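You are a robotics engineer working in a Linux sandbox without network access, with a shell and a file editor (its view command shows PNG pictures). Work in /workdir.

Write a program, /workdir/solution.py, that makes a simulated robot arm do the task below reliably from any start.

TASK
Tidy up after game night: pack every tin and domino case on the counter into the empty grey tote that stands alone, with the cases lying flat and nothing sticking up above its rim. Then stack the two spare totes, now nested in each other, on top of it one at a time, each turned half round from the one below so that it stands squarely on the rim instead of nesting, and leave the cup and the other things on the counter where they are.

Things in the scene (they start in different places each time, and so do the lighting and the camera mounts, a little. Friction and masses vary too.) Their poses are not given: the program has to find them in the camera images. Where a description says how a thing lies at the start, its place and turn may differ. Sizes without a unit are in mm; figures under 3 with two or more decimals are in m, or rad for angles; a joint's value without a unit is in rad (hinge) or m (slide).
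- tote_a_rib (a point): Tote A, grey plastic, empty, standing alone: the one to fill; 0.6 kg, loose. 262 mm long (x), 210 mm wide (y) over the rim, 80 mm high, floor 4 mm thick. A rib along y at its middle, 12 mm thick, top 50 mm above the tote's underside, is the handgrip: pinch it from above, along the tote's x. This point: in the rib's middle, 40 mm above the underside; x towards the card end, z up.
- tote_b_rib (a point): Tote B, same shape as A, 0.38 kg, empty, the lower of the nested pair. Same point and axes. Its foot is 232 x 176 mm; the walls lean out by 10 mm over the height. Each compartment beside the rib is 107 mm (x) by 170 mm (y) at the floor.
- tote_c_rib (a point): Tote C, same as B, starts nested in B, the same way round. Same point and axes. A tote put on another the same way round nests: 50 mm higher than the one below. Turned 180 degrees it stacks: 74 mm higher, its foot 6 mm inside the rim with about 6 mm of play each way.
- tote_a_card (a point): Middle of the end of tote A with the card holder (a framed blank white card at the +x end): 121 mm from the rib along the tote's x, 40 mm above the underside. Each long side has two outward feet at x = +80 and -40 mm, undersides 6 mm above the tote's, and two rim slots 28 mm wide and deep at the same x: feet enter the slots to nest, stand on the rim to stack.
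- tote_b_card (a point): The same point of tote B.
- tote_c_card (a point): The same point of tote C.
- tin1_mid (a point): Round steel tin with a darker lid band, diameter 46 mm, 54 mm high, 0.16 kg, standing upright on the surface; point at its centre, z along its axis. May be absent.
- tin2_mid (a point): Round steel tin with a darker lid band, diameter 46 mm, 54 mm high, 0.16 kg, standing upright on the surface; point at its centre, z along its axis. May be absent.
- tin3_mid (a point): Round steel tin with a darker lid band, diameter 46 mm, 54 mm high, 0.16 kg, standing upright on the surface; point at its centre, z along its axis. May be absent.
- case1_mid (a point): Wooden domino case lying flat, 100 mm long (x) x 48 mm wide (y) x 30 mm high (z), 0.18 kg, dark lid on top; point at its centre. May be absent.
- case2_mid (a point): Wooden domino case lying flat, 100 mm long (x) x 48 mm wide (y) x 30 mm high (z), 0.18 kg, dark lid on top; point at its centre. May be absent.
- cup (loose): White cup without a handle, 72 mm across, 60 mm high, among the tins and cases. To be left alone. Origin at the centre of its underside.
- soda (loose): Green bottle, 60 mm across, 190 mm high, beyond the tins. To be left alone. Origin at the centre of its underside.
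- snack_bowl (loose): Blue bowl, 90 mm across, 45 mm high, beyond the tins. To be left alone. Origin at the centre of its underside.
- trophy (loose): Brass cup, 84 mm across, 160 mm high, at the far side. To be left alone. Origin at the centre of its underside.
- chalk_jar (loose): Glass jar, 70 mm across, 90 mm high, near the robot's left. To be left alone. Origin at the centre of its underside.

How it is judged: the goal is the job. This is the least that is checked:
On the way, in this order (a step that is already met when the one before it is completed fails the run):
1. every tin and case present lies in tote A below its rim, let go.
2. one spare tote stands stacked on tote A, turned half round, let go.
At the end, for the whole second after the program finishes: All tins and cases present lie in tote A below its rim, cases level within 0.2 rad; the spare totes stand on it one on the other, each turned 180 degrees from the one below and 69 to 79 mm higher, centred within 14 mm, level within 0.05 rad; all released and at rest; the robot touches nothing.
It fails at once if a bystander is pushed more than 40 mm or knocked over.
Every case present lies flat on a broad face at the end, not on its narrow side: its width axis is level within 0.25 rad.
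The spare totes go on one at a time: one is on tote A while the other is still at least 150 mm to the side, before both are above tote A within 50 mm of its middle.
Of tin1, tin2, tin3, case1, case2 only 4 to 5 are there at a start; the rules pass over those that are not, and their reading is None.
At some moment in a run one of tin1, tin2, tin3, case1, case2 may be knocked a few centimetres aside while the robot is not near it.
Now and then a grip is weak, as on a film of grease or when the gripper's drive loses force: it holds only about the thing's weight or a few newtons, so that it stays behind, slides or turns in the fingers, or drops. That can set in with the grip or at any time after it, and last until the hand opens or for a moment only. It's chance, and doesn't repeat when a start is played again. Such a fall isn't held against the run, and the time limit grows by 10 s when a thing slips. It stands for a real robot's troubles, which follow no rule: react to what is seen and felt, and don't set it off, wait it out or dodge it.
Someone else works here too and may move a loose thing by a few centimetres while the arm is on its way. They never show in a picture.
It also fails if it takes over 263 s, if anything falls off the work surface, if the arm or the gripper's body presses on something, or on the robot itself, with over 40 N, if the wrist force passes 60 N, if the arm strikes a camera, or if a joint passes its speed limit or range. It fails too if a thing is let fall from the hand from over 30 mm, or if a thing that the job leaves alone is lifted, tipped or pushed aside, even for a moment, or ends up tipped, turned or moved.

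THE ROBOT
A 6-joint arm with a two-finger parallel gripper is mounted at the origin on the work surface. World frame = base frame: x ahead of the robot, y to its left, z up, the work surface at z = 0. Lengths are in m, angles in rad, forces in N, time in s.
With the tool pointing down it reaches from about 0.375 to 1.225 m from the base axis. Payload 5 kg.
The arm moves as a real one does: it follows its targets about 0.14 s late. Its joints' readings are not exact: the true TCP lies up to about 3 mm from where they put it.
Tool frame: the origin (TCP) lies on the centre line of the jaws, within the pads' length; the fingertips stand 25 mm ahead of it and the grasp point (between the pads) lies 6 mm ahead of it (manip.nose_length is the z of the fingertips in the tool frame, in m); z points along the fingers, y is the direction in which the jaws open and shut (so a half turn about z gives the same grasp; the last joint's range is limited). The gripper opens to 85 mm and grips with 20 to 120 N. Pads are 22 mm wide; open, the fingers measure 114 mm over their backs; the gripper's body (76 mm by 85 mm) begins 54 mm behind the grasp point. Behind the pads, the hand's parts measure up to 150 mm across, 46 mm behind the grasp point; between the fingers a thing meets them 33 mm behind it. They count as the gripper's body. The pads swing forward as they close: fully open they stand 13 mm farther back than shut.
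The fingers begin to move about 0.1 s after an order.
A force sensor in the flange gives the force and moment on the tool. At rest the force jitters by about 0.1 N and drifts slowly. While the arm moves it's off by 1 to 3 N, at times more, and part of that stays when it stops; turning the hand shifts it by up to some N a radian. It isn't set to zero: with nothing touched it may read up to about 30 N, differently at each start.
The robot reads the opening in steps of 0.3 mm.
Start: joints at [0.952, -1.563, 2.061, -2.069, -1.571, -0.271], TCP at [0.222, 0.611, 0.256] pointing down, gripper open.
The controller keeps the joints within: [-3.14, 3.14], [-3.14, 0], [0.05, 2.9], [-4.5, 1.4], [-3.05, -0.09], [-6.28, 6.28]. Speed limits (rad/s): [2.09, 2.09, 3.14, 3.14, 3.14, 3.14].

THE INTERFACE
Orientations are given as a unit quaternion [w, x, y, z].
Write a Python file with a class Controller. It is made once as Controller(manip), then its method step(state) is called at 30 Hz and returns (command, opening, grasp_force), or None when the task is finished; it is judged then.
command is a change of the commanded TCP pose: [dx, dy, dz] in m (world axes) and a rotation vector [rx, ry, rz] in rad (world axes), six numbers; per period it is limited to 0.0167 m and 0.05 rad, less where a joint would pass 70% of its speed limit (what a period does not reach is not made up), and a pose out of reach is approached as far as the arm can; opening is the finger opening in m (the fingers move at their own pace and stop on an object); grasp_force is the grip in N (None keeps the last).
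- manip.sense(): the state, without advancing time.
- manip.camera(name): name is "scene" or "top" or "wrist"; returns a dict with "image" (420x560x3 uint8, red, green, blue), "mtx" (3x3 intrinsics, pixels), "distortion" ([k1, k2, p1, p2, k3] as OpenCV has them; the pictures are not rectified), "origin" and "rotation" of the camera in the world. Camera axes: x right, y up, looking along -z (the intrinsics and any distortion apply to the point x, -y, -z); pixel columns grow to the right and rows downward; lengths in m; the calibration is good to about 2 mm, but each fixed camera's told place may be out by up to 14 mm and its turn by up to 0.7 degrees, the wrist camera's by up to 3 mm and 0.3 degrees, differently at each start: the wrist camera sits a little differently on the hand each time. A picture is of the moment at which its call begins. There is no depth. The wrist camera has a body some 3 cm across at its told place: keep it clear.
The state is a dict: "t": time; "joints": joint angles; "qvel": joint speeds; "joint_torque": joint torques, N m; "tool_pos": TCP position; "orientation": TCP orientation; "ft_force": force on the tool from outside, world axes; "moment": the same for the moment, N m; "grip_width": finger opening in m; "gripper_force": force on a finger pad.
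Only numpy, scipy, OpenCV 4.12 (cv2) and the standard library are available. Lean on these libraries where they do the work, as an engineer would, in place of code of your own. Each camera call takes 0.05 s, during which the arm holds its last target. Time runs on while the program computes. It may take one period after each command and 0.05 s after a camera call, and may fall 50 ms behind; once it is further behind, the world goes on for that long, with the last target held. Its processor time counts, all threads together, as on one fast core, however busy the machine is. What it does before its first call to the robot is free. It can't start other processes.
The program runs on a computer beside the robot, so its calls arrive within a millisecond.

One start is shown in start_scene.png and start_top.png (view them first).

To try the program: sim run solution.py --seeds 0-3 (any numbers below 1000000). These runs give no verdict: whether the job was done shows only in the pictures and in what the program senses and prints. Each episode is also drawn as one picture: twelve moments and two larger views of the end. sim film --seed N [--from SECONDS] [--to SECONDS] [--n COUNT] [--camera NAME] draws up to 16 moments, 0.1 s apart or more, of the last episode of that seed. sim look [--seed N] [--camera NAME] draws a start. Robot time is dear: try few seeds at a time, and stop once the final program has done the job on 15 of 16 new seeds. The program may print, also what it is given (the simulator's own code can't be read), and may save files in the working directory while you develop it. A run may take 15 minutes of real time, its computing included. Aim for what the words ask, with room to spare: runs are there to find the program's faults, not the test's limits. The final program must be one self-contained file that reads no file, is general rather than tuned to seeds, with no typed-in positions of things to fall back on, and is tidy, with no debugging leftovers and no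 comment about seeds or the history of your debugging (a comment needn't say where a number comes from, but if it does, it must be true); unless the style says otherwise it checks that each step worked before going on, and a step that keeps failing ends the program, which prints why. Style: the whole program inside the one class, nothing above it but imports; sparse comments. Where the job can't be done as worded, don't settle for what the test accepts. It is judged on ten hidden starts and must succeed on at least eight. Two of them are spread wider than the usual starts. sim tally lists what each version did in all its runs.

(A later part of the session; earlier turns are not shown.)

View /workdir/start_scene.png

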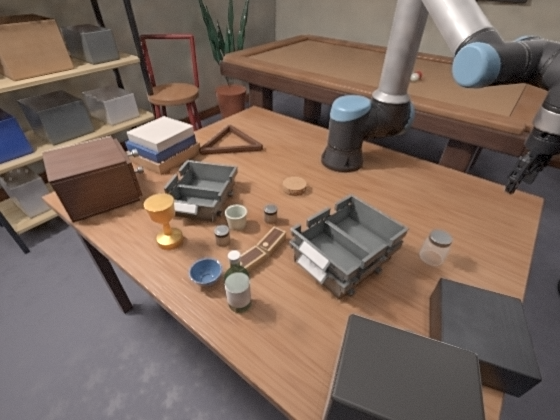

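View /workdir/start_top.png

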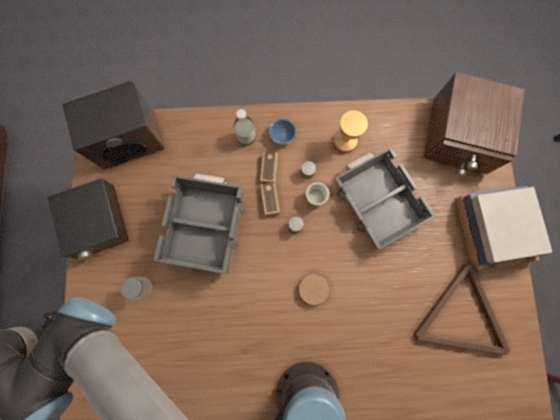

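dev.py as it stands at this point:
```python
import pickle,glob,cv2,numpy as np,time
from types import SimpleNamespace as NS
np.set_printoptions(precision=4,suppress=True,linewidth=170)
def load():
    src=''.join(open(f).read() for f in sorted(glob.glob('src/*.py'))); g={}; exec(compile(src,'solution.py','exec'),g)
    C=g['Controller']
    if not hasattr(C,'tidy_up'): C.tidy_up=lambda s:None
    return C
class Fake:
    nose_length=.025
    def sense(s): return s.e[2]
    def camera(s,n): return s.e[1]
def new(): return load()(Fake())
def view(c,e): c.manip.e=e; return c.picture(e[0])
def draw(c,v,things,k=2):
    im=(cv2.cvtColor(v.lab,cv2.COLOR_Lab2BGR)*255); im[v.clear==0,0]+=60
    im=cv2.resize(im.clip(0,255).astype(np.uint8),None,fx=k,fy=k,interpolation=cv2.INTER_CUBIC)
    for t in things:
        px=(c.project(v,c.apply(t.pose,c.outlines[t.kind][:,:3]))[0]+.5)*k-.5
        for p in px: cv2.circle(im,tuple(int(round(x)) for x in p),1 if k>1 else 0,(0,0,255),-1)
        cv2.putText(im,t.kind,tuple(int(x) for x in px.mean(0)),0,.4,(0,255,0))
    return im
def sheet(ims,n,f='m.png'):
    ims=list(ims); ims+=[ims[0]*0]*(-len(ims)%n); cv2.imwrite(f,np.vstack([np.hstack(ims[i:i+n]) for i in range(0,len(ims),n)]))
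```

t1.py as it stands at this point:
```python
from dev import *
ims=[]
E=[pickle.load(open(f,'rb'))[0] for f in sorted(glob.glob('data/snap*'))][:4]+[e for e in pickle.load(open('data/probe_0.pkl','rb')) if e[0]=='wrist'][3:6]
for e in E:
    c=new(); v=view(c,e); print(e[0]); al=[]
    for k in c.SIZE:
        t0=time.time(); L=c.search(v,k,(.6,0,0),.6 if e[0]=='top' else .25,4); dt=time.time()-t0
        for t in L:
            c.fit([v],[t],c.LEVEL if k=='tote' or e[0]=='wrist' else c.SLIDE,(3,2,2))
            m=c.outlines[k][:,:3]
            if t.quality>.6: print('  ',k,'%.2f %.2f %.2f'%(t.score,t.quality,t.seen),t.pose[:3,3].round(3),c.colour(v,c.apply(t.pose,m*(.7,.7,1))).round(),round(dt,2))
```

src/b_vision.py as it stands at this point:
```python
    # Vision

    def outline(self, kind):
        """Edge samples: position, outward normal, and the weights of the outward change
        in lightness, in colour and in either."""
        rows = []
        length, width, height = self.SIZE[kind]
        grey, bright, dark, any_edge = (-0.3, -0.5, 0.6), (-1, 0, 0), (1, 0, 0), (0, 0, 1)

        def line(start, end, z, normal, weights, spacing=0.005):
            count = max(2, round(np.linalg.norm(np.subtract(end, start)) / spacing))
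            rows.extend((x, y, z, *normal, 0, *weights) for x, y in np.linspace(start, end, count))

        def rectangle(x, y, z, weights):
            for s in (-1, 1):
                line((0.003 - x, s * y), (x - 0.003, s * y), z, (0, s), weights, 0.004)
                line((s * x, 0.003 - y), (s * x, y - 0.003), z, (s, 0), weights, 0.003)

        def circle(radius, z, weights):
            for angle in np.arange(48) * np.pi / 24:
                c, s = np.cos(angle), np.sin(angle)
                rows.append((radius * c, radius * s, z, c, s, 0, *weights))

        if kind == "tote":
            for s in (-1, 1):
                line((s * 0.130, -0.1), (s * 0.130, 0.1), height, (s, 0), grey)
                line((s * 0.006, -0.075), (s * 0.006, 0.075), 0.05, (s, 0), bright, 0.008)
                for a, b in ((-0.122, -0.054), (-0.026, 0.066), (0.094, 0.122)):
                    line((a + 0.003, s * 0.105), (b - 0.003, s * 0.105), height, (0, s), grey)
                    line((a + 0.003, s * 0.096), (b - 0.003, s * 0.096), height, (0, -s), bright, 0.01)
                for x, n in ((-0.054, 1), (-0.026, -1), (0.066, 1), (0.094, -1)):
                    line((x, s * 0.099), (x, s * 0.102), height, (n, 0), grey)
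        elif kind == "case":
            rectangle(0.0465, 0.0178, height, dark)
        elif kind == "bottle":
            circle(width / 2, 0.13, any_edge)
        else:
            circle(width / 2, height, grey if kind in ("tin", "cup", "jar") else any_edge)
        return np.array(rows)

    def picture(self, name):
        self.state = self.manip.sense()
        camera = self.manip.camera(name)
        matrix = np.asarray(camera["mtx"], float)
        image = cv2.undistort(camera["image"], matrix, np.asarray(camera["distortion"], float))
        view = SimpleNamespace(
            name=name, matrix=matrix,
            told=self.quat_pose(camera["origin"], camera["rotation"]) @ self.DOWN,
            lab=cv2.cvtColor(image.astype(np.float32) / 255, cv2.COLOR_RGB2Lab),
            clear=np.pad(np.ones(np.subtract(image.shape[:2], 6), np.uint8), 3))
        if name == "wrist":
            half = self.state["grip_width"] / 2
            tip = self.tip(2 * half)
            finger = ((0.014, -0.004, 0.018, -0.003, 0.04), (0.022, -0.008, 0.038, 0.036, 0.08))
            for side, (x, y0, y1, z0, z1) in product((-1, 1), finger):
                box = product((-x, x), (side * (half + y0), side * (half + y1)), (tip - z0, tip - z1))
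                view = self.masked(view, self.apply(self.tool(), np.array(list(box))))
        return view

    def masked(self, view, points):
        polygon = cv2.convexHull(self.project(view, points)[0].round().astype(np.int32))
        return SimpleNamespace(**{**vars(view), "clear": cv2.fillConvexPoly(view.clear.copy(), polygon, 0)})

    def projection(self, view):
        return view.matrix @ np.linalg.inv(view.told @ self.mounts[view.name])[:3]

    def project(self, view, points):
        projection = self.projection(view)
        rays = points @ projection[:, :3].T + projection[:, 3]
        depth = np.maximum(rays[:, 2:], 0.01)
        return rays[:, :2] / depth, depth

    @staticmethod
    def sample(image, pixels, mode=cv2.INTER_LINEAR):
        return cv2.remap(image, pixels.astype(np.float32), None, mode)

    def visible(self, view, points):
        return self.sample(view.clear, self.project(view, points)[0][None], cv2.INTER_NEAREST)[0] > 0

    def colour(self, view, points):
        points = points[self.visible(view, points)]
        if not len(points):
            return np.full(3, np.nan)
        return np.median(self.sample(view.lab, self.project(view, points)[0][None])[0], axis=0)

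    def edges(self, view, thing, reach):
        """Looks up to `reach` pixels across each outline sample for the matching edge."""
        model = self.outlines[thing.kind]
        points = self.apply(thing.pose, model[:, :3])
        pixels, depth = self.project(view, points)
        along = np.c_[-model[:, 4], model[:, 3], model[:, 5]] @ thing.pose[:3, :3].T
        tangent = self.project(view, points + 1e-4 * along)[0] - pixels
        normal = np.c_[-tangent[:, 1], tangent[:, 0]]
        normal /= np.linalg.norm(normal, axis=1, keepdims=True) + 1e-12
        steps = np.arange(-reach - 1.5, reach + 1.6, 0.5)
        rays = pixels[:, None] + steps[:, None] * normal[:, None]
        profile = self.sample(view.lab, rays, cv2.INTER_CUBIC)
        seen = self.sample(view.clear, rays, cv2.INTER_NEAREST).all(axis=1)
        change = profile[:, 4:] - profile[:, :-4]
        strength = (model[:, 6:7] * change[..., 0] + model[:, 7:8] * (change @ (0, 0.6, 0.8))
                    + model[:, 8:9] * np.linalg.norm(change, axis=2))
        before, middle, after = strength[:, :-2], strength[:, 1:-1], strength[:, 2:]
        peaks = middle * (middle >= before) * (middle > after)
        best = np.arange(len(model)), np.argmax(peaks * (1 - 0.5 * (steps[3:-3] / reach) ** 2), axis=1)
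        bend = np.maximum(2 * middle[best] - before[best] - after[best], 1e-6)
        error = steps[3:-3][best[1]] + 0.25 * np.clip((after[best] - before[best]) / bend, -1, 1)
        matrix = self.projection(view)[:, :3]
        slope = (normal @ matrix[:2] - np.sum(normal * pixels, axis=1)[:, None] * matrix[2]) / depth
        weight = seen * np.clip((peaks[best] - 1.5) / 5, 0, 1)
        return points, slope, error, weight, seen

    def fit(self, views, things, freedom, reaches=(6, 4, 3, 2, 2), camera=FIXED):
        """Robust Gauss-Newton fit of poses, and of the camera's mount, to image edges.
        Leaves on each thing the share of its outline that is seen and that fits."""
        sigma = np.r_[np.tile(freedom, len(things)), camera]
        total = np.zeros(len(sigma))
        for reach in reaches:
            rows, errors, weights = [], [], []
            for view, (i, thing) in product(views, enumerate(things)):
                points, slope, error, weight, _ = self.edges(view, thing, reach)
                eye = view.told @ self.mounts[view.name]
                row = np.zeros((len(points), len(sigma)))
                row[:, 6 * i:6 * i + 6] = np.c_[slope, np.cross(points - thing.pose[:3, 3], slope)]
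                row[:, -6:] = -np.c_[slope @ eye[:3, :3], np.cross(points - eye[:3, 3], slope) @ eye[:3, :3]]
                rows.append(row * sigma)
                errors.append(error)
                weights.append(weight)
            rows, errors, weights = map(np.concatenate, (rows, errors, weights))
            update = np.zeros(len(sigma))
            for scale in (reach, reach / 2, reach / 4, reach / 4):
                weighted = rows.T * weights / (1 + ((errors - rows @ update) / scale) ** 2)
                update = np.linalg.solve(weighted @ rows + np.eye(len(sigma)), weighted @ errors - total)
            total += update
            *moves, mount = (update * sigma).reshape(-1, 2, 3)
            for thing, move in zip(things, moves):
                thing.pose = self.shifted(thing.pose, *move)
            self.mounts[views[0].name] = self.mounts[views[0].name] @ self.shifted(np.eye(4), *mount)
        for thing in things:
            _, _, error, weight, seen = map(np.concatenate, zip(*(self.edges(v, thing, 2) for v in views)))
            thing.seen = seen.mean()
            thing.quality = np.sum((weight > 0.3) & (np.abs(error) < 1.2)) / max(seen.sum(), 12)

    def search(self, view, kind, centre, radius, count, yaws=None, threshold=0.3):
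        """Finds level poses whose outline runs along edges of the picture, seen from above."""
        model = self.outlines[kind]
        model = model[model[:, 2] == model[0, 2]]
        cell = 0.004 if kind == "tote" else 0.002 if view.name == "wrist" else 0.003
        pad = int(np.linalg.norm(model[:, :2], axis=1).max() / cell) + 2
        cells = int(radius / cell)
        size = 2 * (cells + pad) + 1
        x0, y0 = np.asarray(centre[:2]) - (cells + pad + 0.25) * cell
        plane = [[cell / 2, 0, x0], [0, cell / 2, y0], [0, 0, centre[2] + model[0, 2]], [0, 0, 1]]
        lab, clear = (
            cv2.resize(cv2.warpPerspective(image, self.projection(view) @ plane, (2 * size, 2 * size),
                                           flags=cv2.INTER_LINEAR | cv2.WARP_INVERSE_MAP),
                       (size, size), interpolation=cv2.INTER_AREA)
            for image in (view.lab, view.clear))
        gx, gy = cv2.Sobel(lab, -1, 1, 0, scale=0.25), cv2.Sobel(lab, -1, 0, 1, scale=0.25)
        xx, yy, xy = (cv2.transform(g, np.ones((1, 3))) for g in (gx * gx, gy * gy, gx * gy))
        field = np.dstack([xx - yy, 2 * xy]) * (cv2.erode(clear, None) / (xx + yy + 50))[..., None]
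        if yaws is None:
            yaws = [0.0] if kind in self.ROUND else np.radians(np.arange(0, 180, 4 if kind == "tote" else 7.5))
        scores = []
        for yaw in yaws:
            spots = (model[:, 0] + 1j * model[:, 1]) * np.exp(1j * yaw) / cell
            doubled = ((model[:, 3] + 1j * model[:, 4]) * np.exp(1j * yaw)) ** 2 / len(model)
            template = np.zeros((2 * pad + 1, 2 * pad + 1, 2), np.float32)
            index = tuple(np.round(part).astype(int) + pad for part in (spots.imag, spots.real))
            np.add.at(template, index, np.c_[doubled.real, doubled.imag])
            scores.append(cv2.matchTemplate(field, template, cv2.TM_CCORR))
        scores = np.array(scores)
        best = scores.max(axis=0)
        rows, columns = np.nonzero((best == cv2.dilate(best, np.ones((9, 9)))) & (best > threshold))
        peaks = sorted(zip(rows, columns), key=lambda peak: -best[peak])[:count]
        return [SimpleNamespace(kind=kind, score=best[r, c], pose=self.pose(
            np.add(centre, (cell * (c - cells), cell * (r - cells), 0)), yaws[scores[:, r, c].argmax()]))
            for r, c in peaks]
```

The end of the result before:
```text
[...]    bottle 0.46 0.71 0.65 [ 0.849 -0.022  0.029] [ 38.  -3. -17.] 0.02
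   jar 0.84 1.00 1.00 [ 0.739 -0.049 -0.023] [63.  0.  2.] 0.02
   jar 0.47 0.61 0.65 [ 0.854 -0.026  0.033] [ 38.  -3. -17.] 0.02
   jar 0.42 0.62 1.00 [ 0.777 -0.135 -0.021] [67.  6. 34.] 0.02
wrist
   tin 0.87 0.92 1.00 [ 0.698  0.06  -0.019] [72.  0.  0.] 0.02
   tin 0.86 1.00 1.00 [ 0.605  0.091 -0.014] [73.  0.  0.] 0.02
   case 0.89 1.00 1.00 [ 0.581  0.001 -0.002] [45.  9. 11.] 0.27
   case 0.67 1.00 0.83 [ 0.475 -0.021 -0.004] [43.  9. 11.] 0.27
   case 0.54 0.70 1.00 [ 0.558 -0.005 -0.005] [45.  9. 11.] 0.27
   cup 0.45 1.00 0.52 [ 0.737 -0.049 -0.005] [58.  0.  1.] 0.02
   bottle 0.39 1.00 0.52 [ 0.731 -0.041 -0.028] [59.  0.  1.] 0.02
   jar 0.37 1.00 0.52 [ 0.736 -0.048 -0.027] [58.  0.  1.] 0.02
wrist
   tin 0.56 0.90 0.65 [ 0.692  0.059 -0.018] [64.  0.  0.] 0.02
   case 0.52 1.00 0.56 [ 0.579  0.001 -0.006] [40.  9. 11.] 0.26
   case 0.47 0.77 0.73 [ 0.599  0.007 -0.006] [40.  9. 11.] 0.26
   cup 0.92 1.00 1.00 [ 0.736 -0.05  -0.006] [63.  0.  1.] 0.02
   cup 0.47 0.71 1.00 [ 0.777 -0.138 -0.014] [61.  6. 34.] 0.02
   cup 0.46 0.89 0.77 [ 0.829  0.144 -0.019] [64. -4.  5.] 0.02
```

```bash
cd /workdir; cat > t2.py <<'E'
from dev import *
L=pickle.load(open('data/probe_0.pkl','rb')); c=new()
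W=[view(c,e) for e in L if e[0]=='wrist'][1:]
A=NS(kind='tote',pose=c.pose((.529,-.262,0),-.394))
C=c.search(W[0],'tote',(.6,.3,.05),.1,1)[0]; print(C.score); C.pose=C.pose@c.pose(yaw=np.pi*(C.pose[0,0]>0))
c.fit(W[:2],[C],c.LEVEL); c.fit(W[5:8],[A],c.LEVEL); print(A.pose[:3,3],A.quality,C.pose[:3,3],C.quality)
c.fit(W[5:8],[A],c.LEVEL,camera=(.002,)*3+(.004,)*3); print(c.difference(c.mounts['wrist'],np.eye(4)),A.pose[:3,3],A.quality)
c.fit(W[:2],[C],c.LEVEL)
m=c.outlines['tote']
for v,t in ((W[0],C),(W[1],C),(W[5],A),(W[6],A),(W[7],A)):
    p,s,e,w,seen=c.edges(v,t,3); n=m[:,3:6]@t.pose[:3,:3].T; mm=e/np.sum(s*n,1)*1e3
    key=np.c_[m[:,3:5],np.sum(m[:,:3]*np.abs(m[:,3:6]),1)].round(4)
    print([ (('x' if k[0] else 'y'),int(k[2]*1e3),round(float(np.median(mm[(key==k).all(1)&(w>.3)])),1)) for k in np.unique(key,axis=0) if ((key==k).all(1)&(w>.3)).any()])
    u=NS(kind='tote',pose=t.pose); c.fit([v],[u],c.FREE); print(c.difference(u.pose,t.pose),u.quality)
tins=[NS(kind='tin',pose=c.pose(p)) for p in ((.6985,.0585,-.003),(.607,.088,-.003))]
ims=[draw(c,W[0],[C]),draw(c,W[7],[A])]
z=[]
for v in (W[0],W[1],W[2],W[3]):
  for t in tins:
    p=c.project(v,t.pose[None,:3,3]+(0,0,.054))[0][0]; im=(cv2.cvtColor(v.lab,cv2.COLOR_Lab2BGR)*255).astype(np.uint8)
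    z.append(cv2.resize(cv2.getRectSubPix(im,(93,105),tuple(map(float,p))),(373,420),interpolation=cv2.INTER_CUBIC))
z=[z[i] for i in (0,1,4,5,6,7)]
ims.append(np.pad(np.vstack([np.hstack(z[:3]),np.hstack(z[3:])]),((0,0),(0,1),(0,0))))
ims.append(draw(c,view(c,L[1]),[A,C]))
sheet(ims,2)
E
python3 t2.py
```

View /workdir/m.png

```text
0.48526782
[ 0.5271 -0.2616 -0.0042] 0.647887323943662 [0.5612 0.3246 0.0437] 0.649390243902439
(array([0.0027, 0.0022, 0.0007]), array([-0.0006, -0.0024, -0.0005])) [ 0.5242 -0.2636 -0.0046] 0.7645687645687645
[('x', -130, 0.1), ('x', -26, 0.2), ('x', -6, 0.1), ('x', 94, -1.0), ('y', -105, 0.3), ('y', 96, 1.9), ('y', -96, 0.2), ('y', 105, 0.4), ('x', -54, -0.7), ('x', 6, -1.4), ('x', 66, 0.8), ('x', 130, -0.1)]
(array([-0.0027,  0.0011,  0.0017]), array([ 0.0201,  0.0353, -0.0012])) 0.5958549222797928
[('x', -130, -0.2), ('x', -26, 0.1), ('x', -6, -0.1), ('x', 94, -1.4), ('y', -105, 1.7), ('y', 96, 0.4), ('y', -96, -0.9), ('y', 105, -0.1), ('x', -54, -0.8), ('x', 6, -1.3), ('x', 66, 1.3)]
(array([0.    , 0.0003, 0.0006]), array([ 0.002 , -0.0026,  0.0014])) 0.6616541353383458
[('x', -26, 0.2), ('x', -6, -0.8), ('x', 94, -0.6), ('y', -105, 0.5), ('y', 96, 0.7), ('y', -96, 0.3), ('y', 105, 0.5), ('x', -54, -0.9), ('x', 6, -0.1), ('x', 66, 0.2), ('x', 130, -0.4)]
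(array([-0.0001, -0.001 , -0.0001]), array([-0.0139,  0.001 ,  0.0019])) 0.8805031446540881
[('x', -26, 0.6), ('x', -6, -0.2), ('x', 94, -0.7), ('y', -105, 0.1), ('y', 96, -0.0), ('y', -96, 0.5), ('y', 105, 0.7), ('x', 6, 0.1), ('x', 66, 0.2), ('x', 130, -0.1)]
(array([ 0.0001, -0.0006, -0.0001]), array([-0.0133,  0.0019,  0.0026])) 0.8633093525179856
[('x', -6, -0.8), ('y', 105, -0.1), ('x', 6, -0.0), ('x', 130, -0.4)]
(array([-0.0006,  0.0017, -0.0019]), array([-0.0187,  0.0195,  0.0065])) 0.5789473684210527
```

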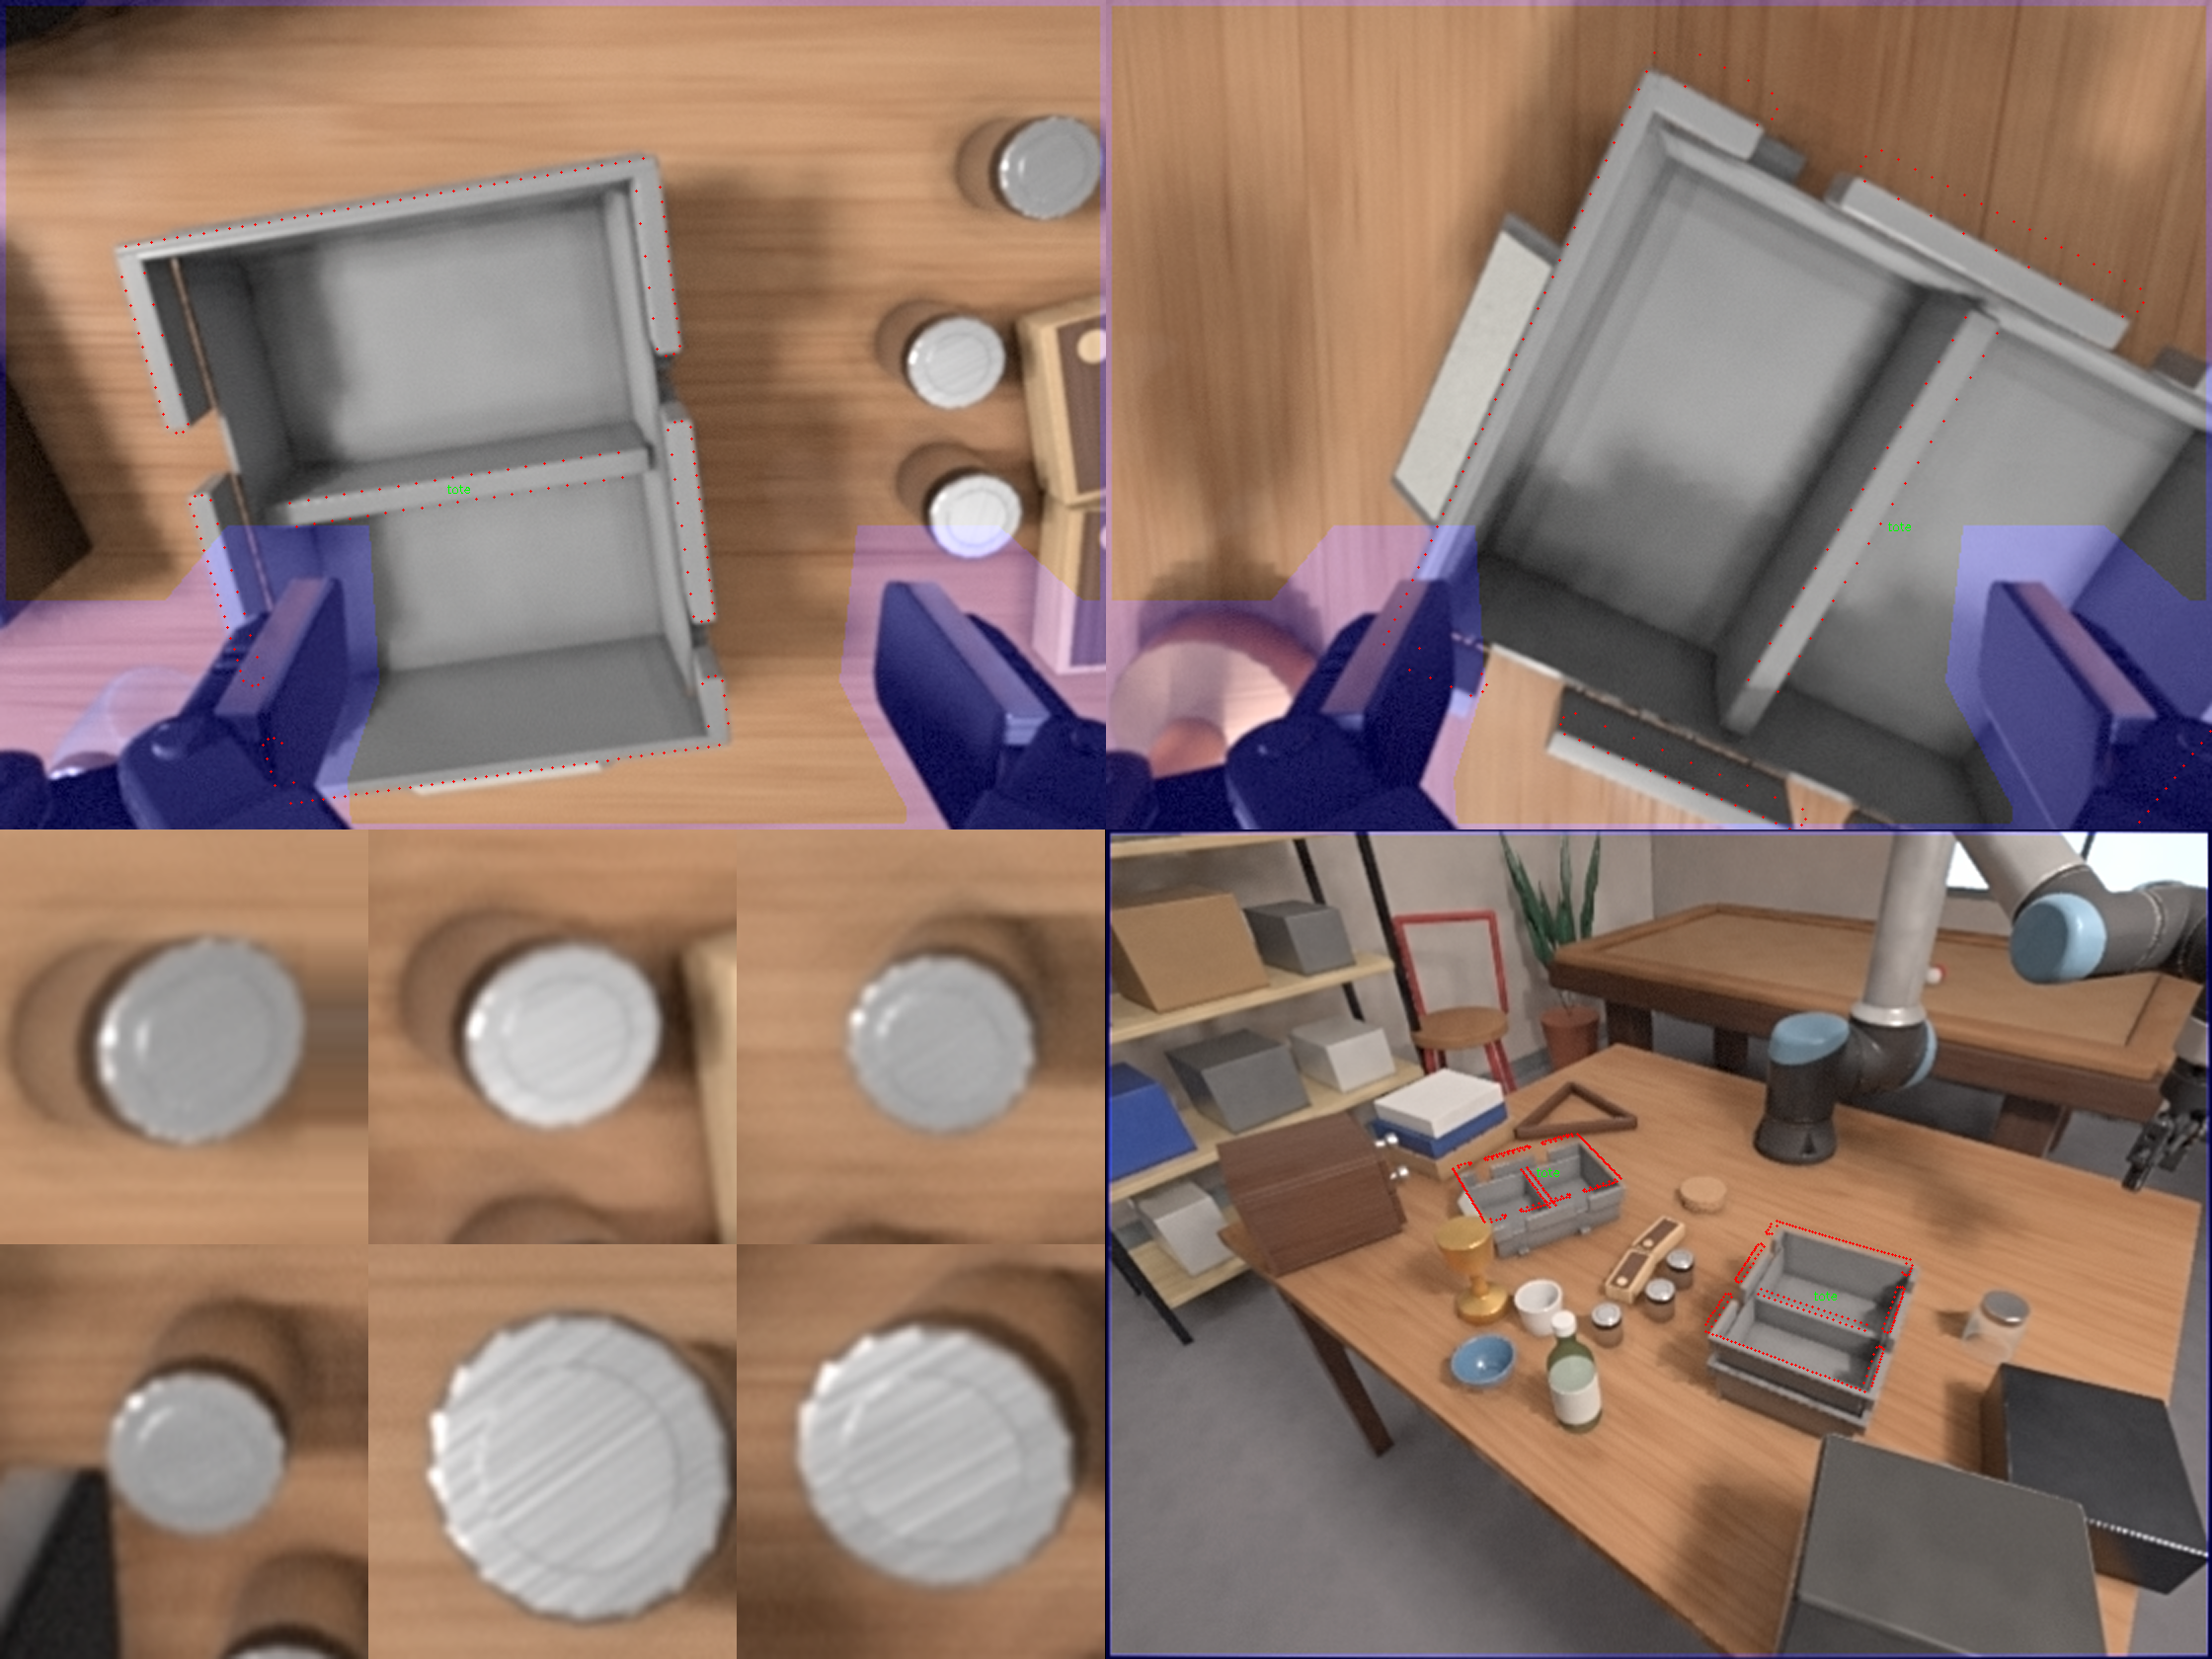

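```bash
cd /workdir; python3 - <<'E'
s=open('src/b_vision.py').read()
s=s.replace("grey, bright, dark, any_edge = (-0.3, -0.5, 0.6), (-1, 0, 0), (1, 0, 0), (0, 0, 1)","grey, bright, dark, any_edge = (-0.5, 1, 0), (-1, 0, 0), (1, 0, 0), (0, 0, 1)\n        shiny = (-0.3, 0.6, 0.7)")
s=s.replace('circle(width / 2, height, grey if kind in ("tin", "cup", "jar") else any_edge)','circle(width / 2, height, shiny if kind in ("tin", "cup", "jar") else any_edge)')
s=s.replace("((0.014, -0.004, 0.018, -0.003, 0.04), (0.022, -0.008, 0.038, 0.036, 0.08))","((0.013, -0.004, 0.017, -0.001, 0.04), (0.018, -0.008, 0.036, 0.04, 0.08))")
open('src/b_vision.py','w').write(s)
s=open('t2.py').read()
s=s.replace("c.LEVEL,camera=","c.LEVEL,(12,8,6,4,3,2,2),camera=")
s=s[:s.index("tins=")]+'''
for k,p,y in (('tin',(.6985,.0585,-.003),0),('tin',(.607,.088,-.003),0),('case',(.581,0,-.003),.28),('cup',(.736,-.05,0),0)):
  for v in W[:5]:
    t=NS(kind=k,pose=c.pose(p,y)); t.pose[2,3]=A.pose[2,3]; c.fit([v],[t],c.SLIDE,(12,8,4,3,2))
    if t.seen>.8:
      m=c.outlines[k]; _,s,e,w,seen=c.edges(v,t,3); n=m[:,3:6]@t.pose[:3,:3].T; mm=e/np.sum(s*n,1)*1e3
      print(k,t.pose[:3,3],np.median(mm[(w>.3)&(abs(m[:,3])>.7)]).round(2),np.median(mm[(w>.3)&(abs(m[:,3])<.7)]).round(2))
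ims=[draw(c,W[0],[C],1),draw(c,W[7],[A],1)]
for e in L[:2]:
    v=view(c,e); c.fit([v],[A,C],c.FIXED,(8,6,4,3,2,2),camera=(.008,)*3+(.007,)*3); print(c.difference(c.mounts[e[0]],np.eye(4)),A.quality,C.quality); ims.append(draw(c,v,[A,C],1))
sheet(ims,2)
'''
open('t2.py','w').write(s)
E
python3 t2.py
```

View /workdir/m.png

```text
0.49961105
[ 0.5274 -0.2618 -0.0037] 0.6467889908256881 [0.5619 0.3248 0.0451] 0.6967930029154519
(array([ 0.0009, -0.0032, -0.001 ]), array([ 0.0009, -0.004 , -0.0003])) [ 0.5307 -0.2612 -0.0041] 0.8914549653579676
[('x', -130, 0.7), ('x', -26, 0.3), ('x', -6, 0.2), ('x', 94, -0.3), ('y', -105, 0.1), ('y', 96, 2.1), ('y', -96, 0.6), ('y', 105, 0.3), ('x', -54, -0.8), ('x', 6, -1.3), ('x', 66, 0.4), ('x', 130, -0.1)]
(array([ 0.0006, -0.0006,  0.001 ]), array([-0.0061,  0.0015,  0.0012])) 0.7313432835820896
[('x', -130, -0.3), ('x', -26, -0.1), ('x', -6, -0.3), ('x', 94, -0.7), ('y', -105, 0.9), ('y', 96, 0.6), ('y', -96, -0.0), ('y', 105, -0.1), ('x', -54, -0.5), ('x', 6, -1.3), ('x', 66, 0.9)]
(array([-0.0006, -0.    ,  0.0001]), array([-0.0017,  0.0043,  0.0009])) 0.7588652482269503
[('x', -130, 0.1), ('x', -26, 0.2), ('x', -6, -0.7), ('x', 94, -0.5), ('y', -105, 0.4), ('y', 96, 0.8), ('y', -96, 0.6), ('y', 105, 0.2), ('x', -54, -0.3), ('x', 6, -0.2), ('x', 66, 0.1), ('x', 130, -0.3)]
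(array([ 0.    , -0.0005,  0.0003]), array([-0.0052,  0.0026,  0.0005])) 0.8888888888888888
[('x', -26, 0.4), ('x', -6, -0.2), ('x', 94, -0.6), ('y', -105, 0.1), ('y', 96, 0.3), ('y', -96, 0.6), ('y', 105, 0.3), ('x', 6, 0.1), ('x', 66, 0.1), ('x', 130, -0.3)]
(array([ 0.0001, -0.0002, -0.0001]), array([-0.0042, -0.0019,  0.0013])) 0.9305555555555556
[('x', -26, 0.0), ('x', -6, -0.7), ('x', 94, -0.3), ('y', -105, 0.0), ('y', 96, 0.6), ('y', -96, 0.8), ('y', 105, 0.0), ('x', -54, -0.5), ('x', 6, -0.1), ('x', 66, -0.3), ('x', 130, -0.9)]
(array([ 0.0002, -0.0005, -0.0003]), array([-0.0099, -0.0065,  0.0031])) 0.875
tin [ 0.7038  0.0564 -0.0041] -0.76 -0.05
tin [ 0.7022  0.0564 -0.0041] -0.93 -0.61
tin [ 0.7005  0.0572 -0.0041] -0.1 -0.68
tin [ 0.6132  0.0878 -0.0041] -0.76 0.07
tin [ 0.6117  0.0884 -0.0041] -0.67 -0.53
case [ 0.5836  0.0008 -0.0041] 0.23 -0.24
case [ 0.5838  0.0014 -0.0041] 0.54 -0.07
cup [ 0.7401 -0.0494 -0.0041] -0.04 0.05
cup [ 0.74   -0.0489 -0.0041] -0.24 -0.16
(array([-0.0014,  0.0068,  0.0112]), array([-0.0072,  0.0027, -0.0039])) 0.8076923076923077 0.8803418803418803
(array([ 0.0025, -0.0044, -0.0012]), array([ 0.003 , -0.0129,  0.0087])) 0.8376068376068376 0.9658119658119658
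```

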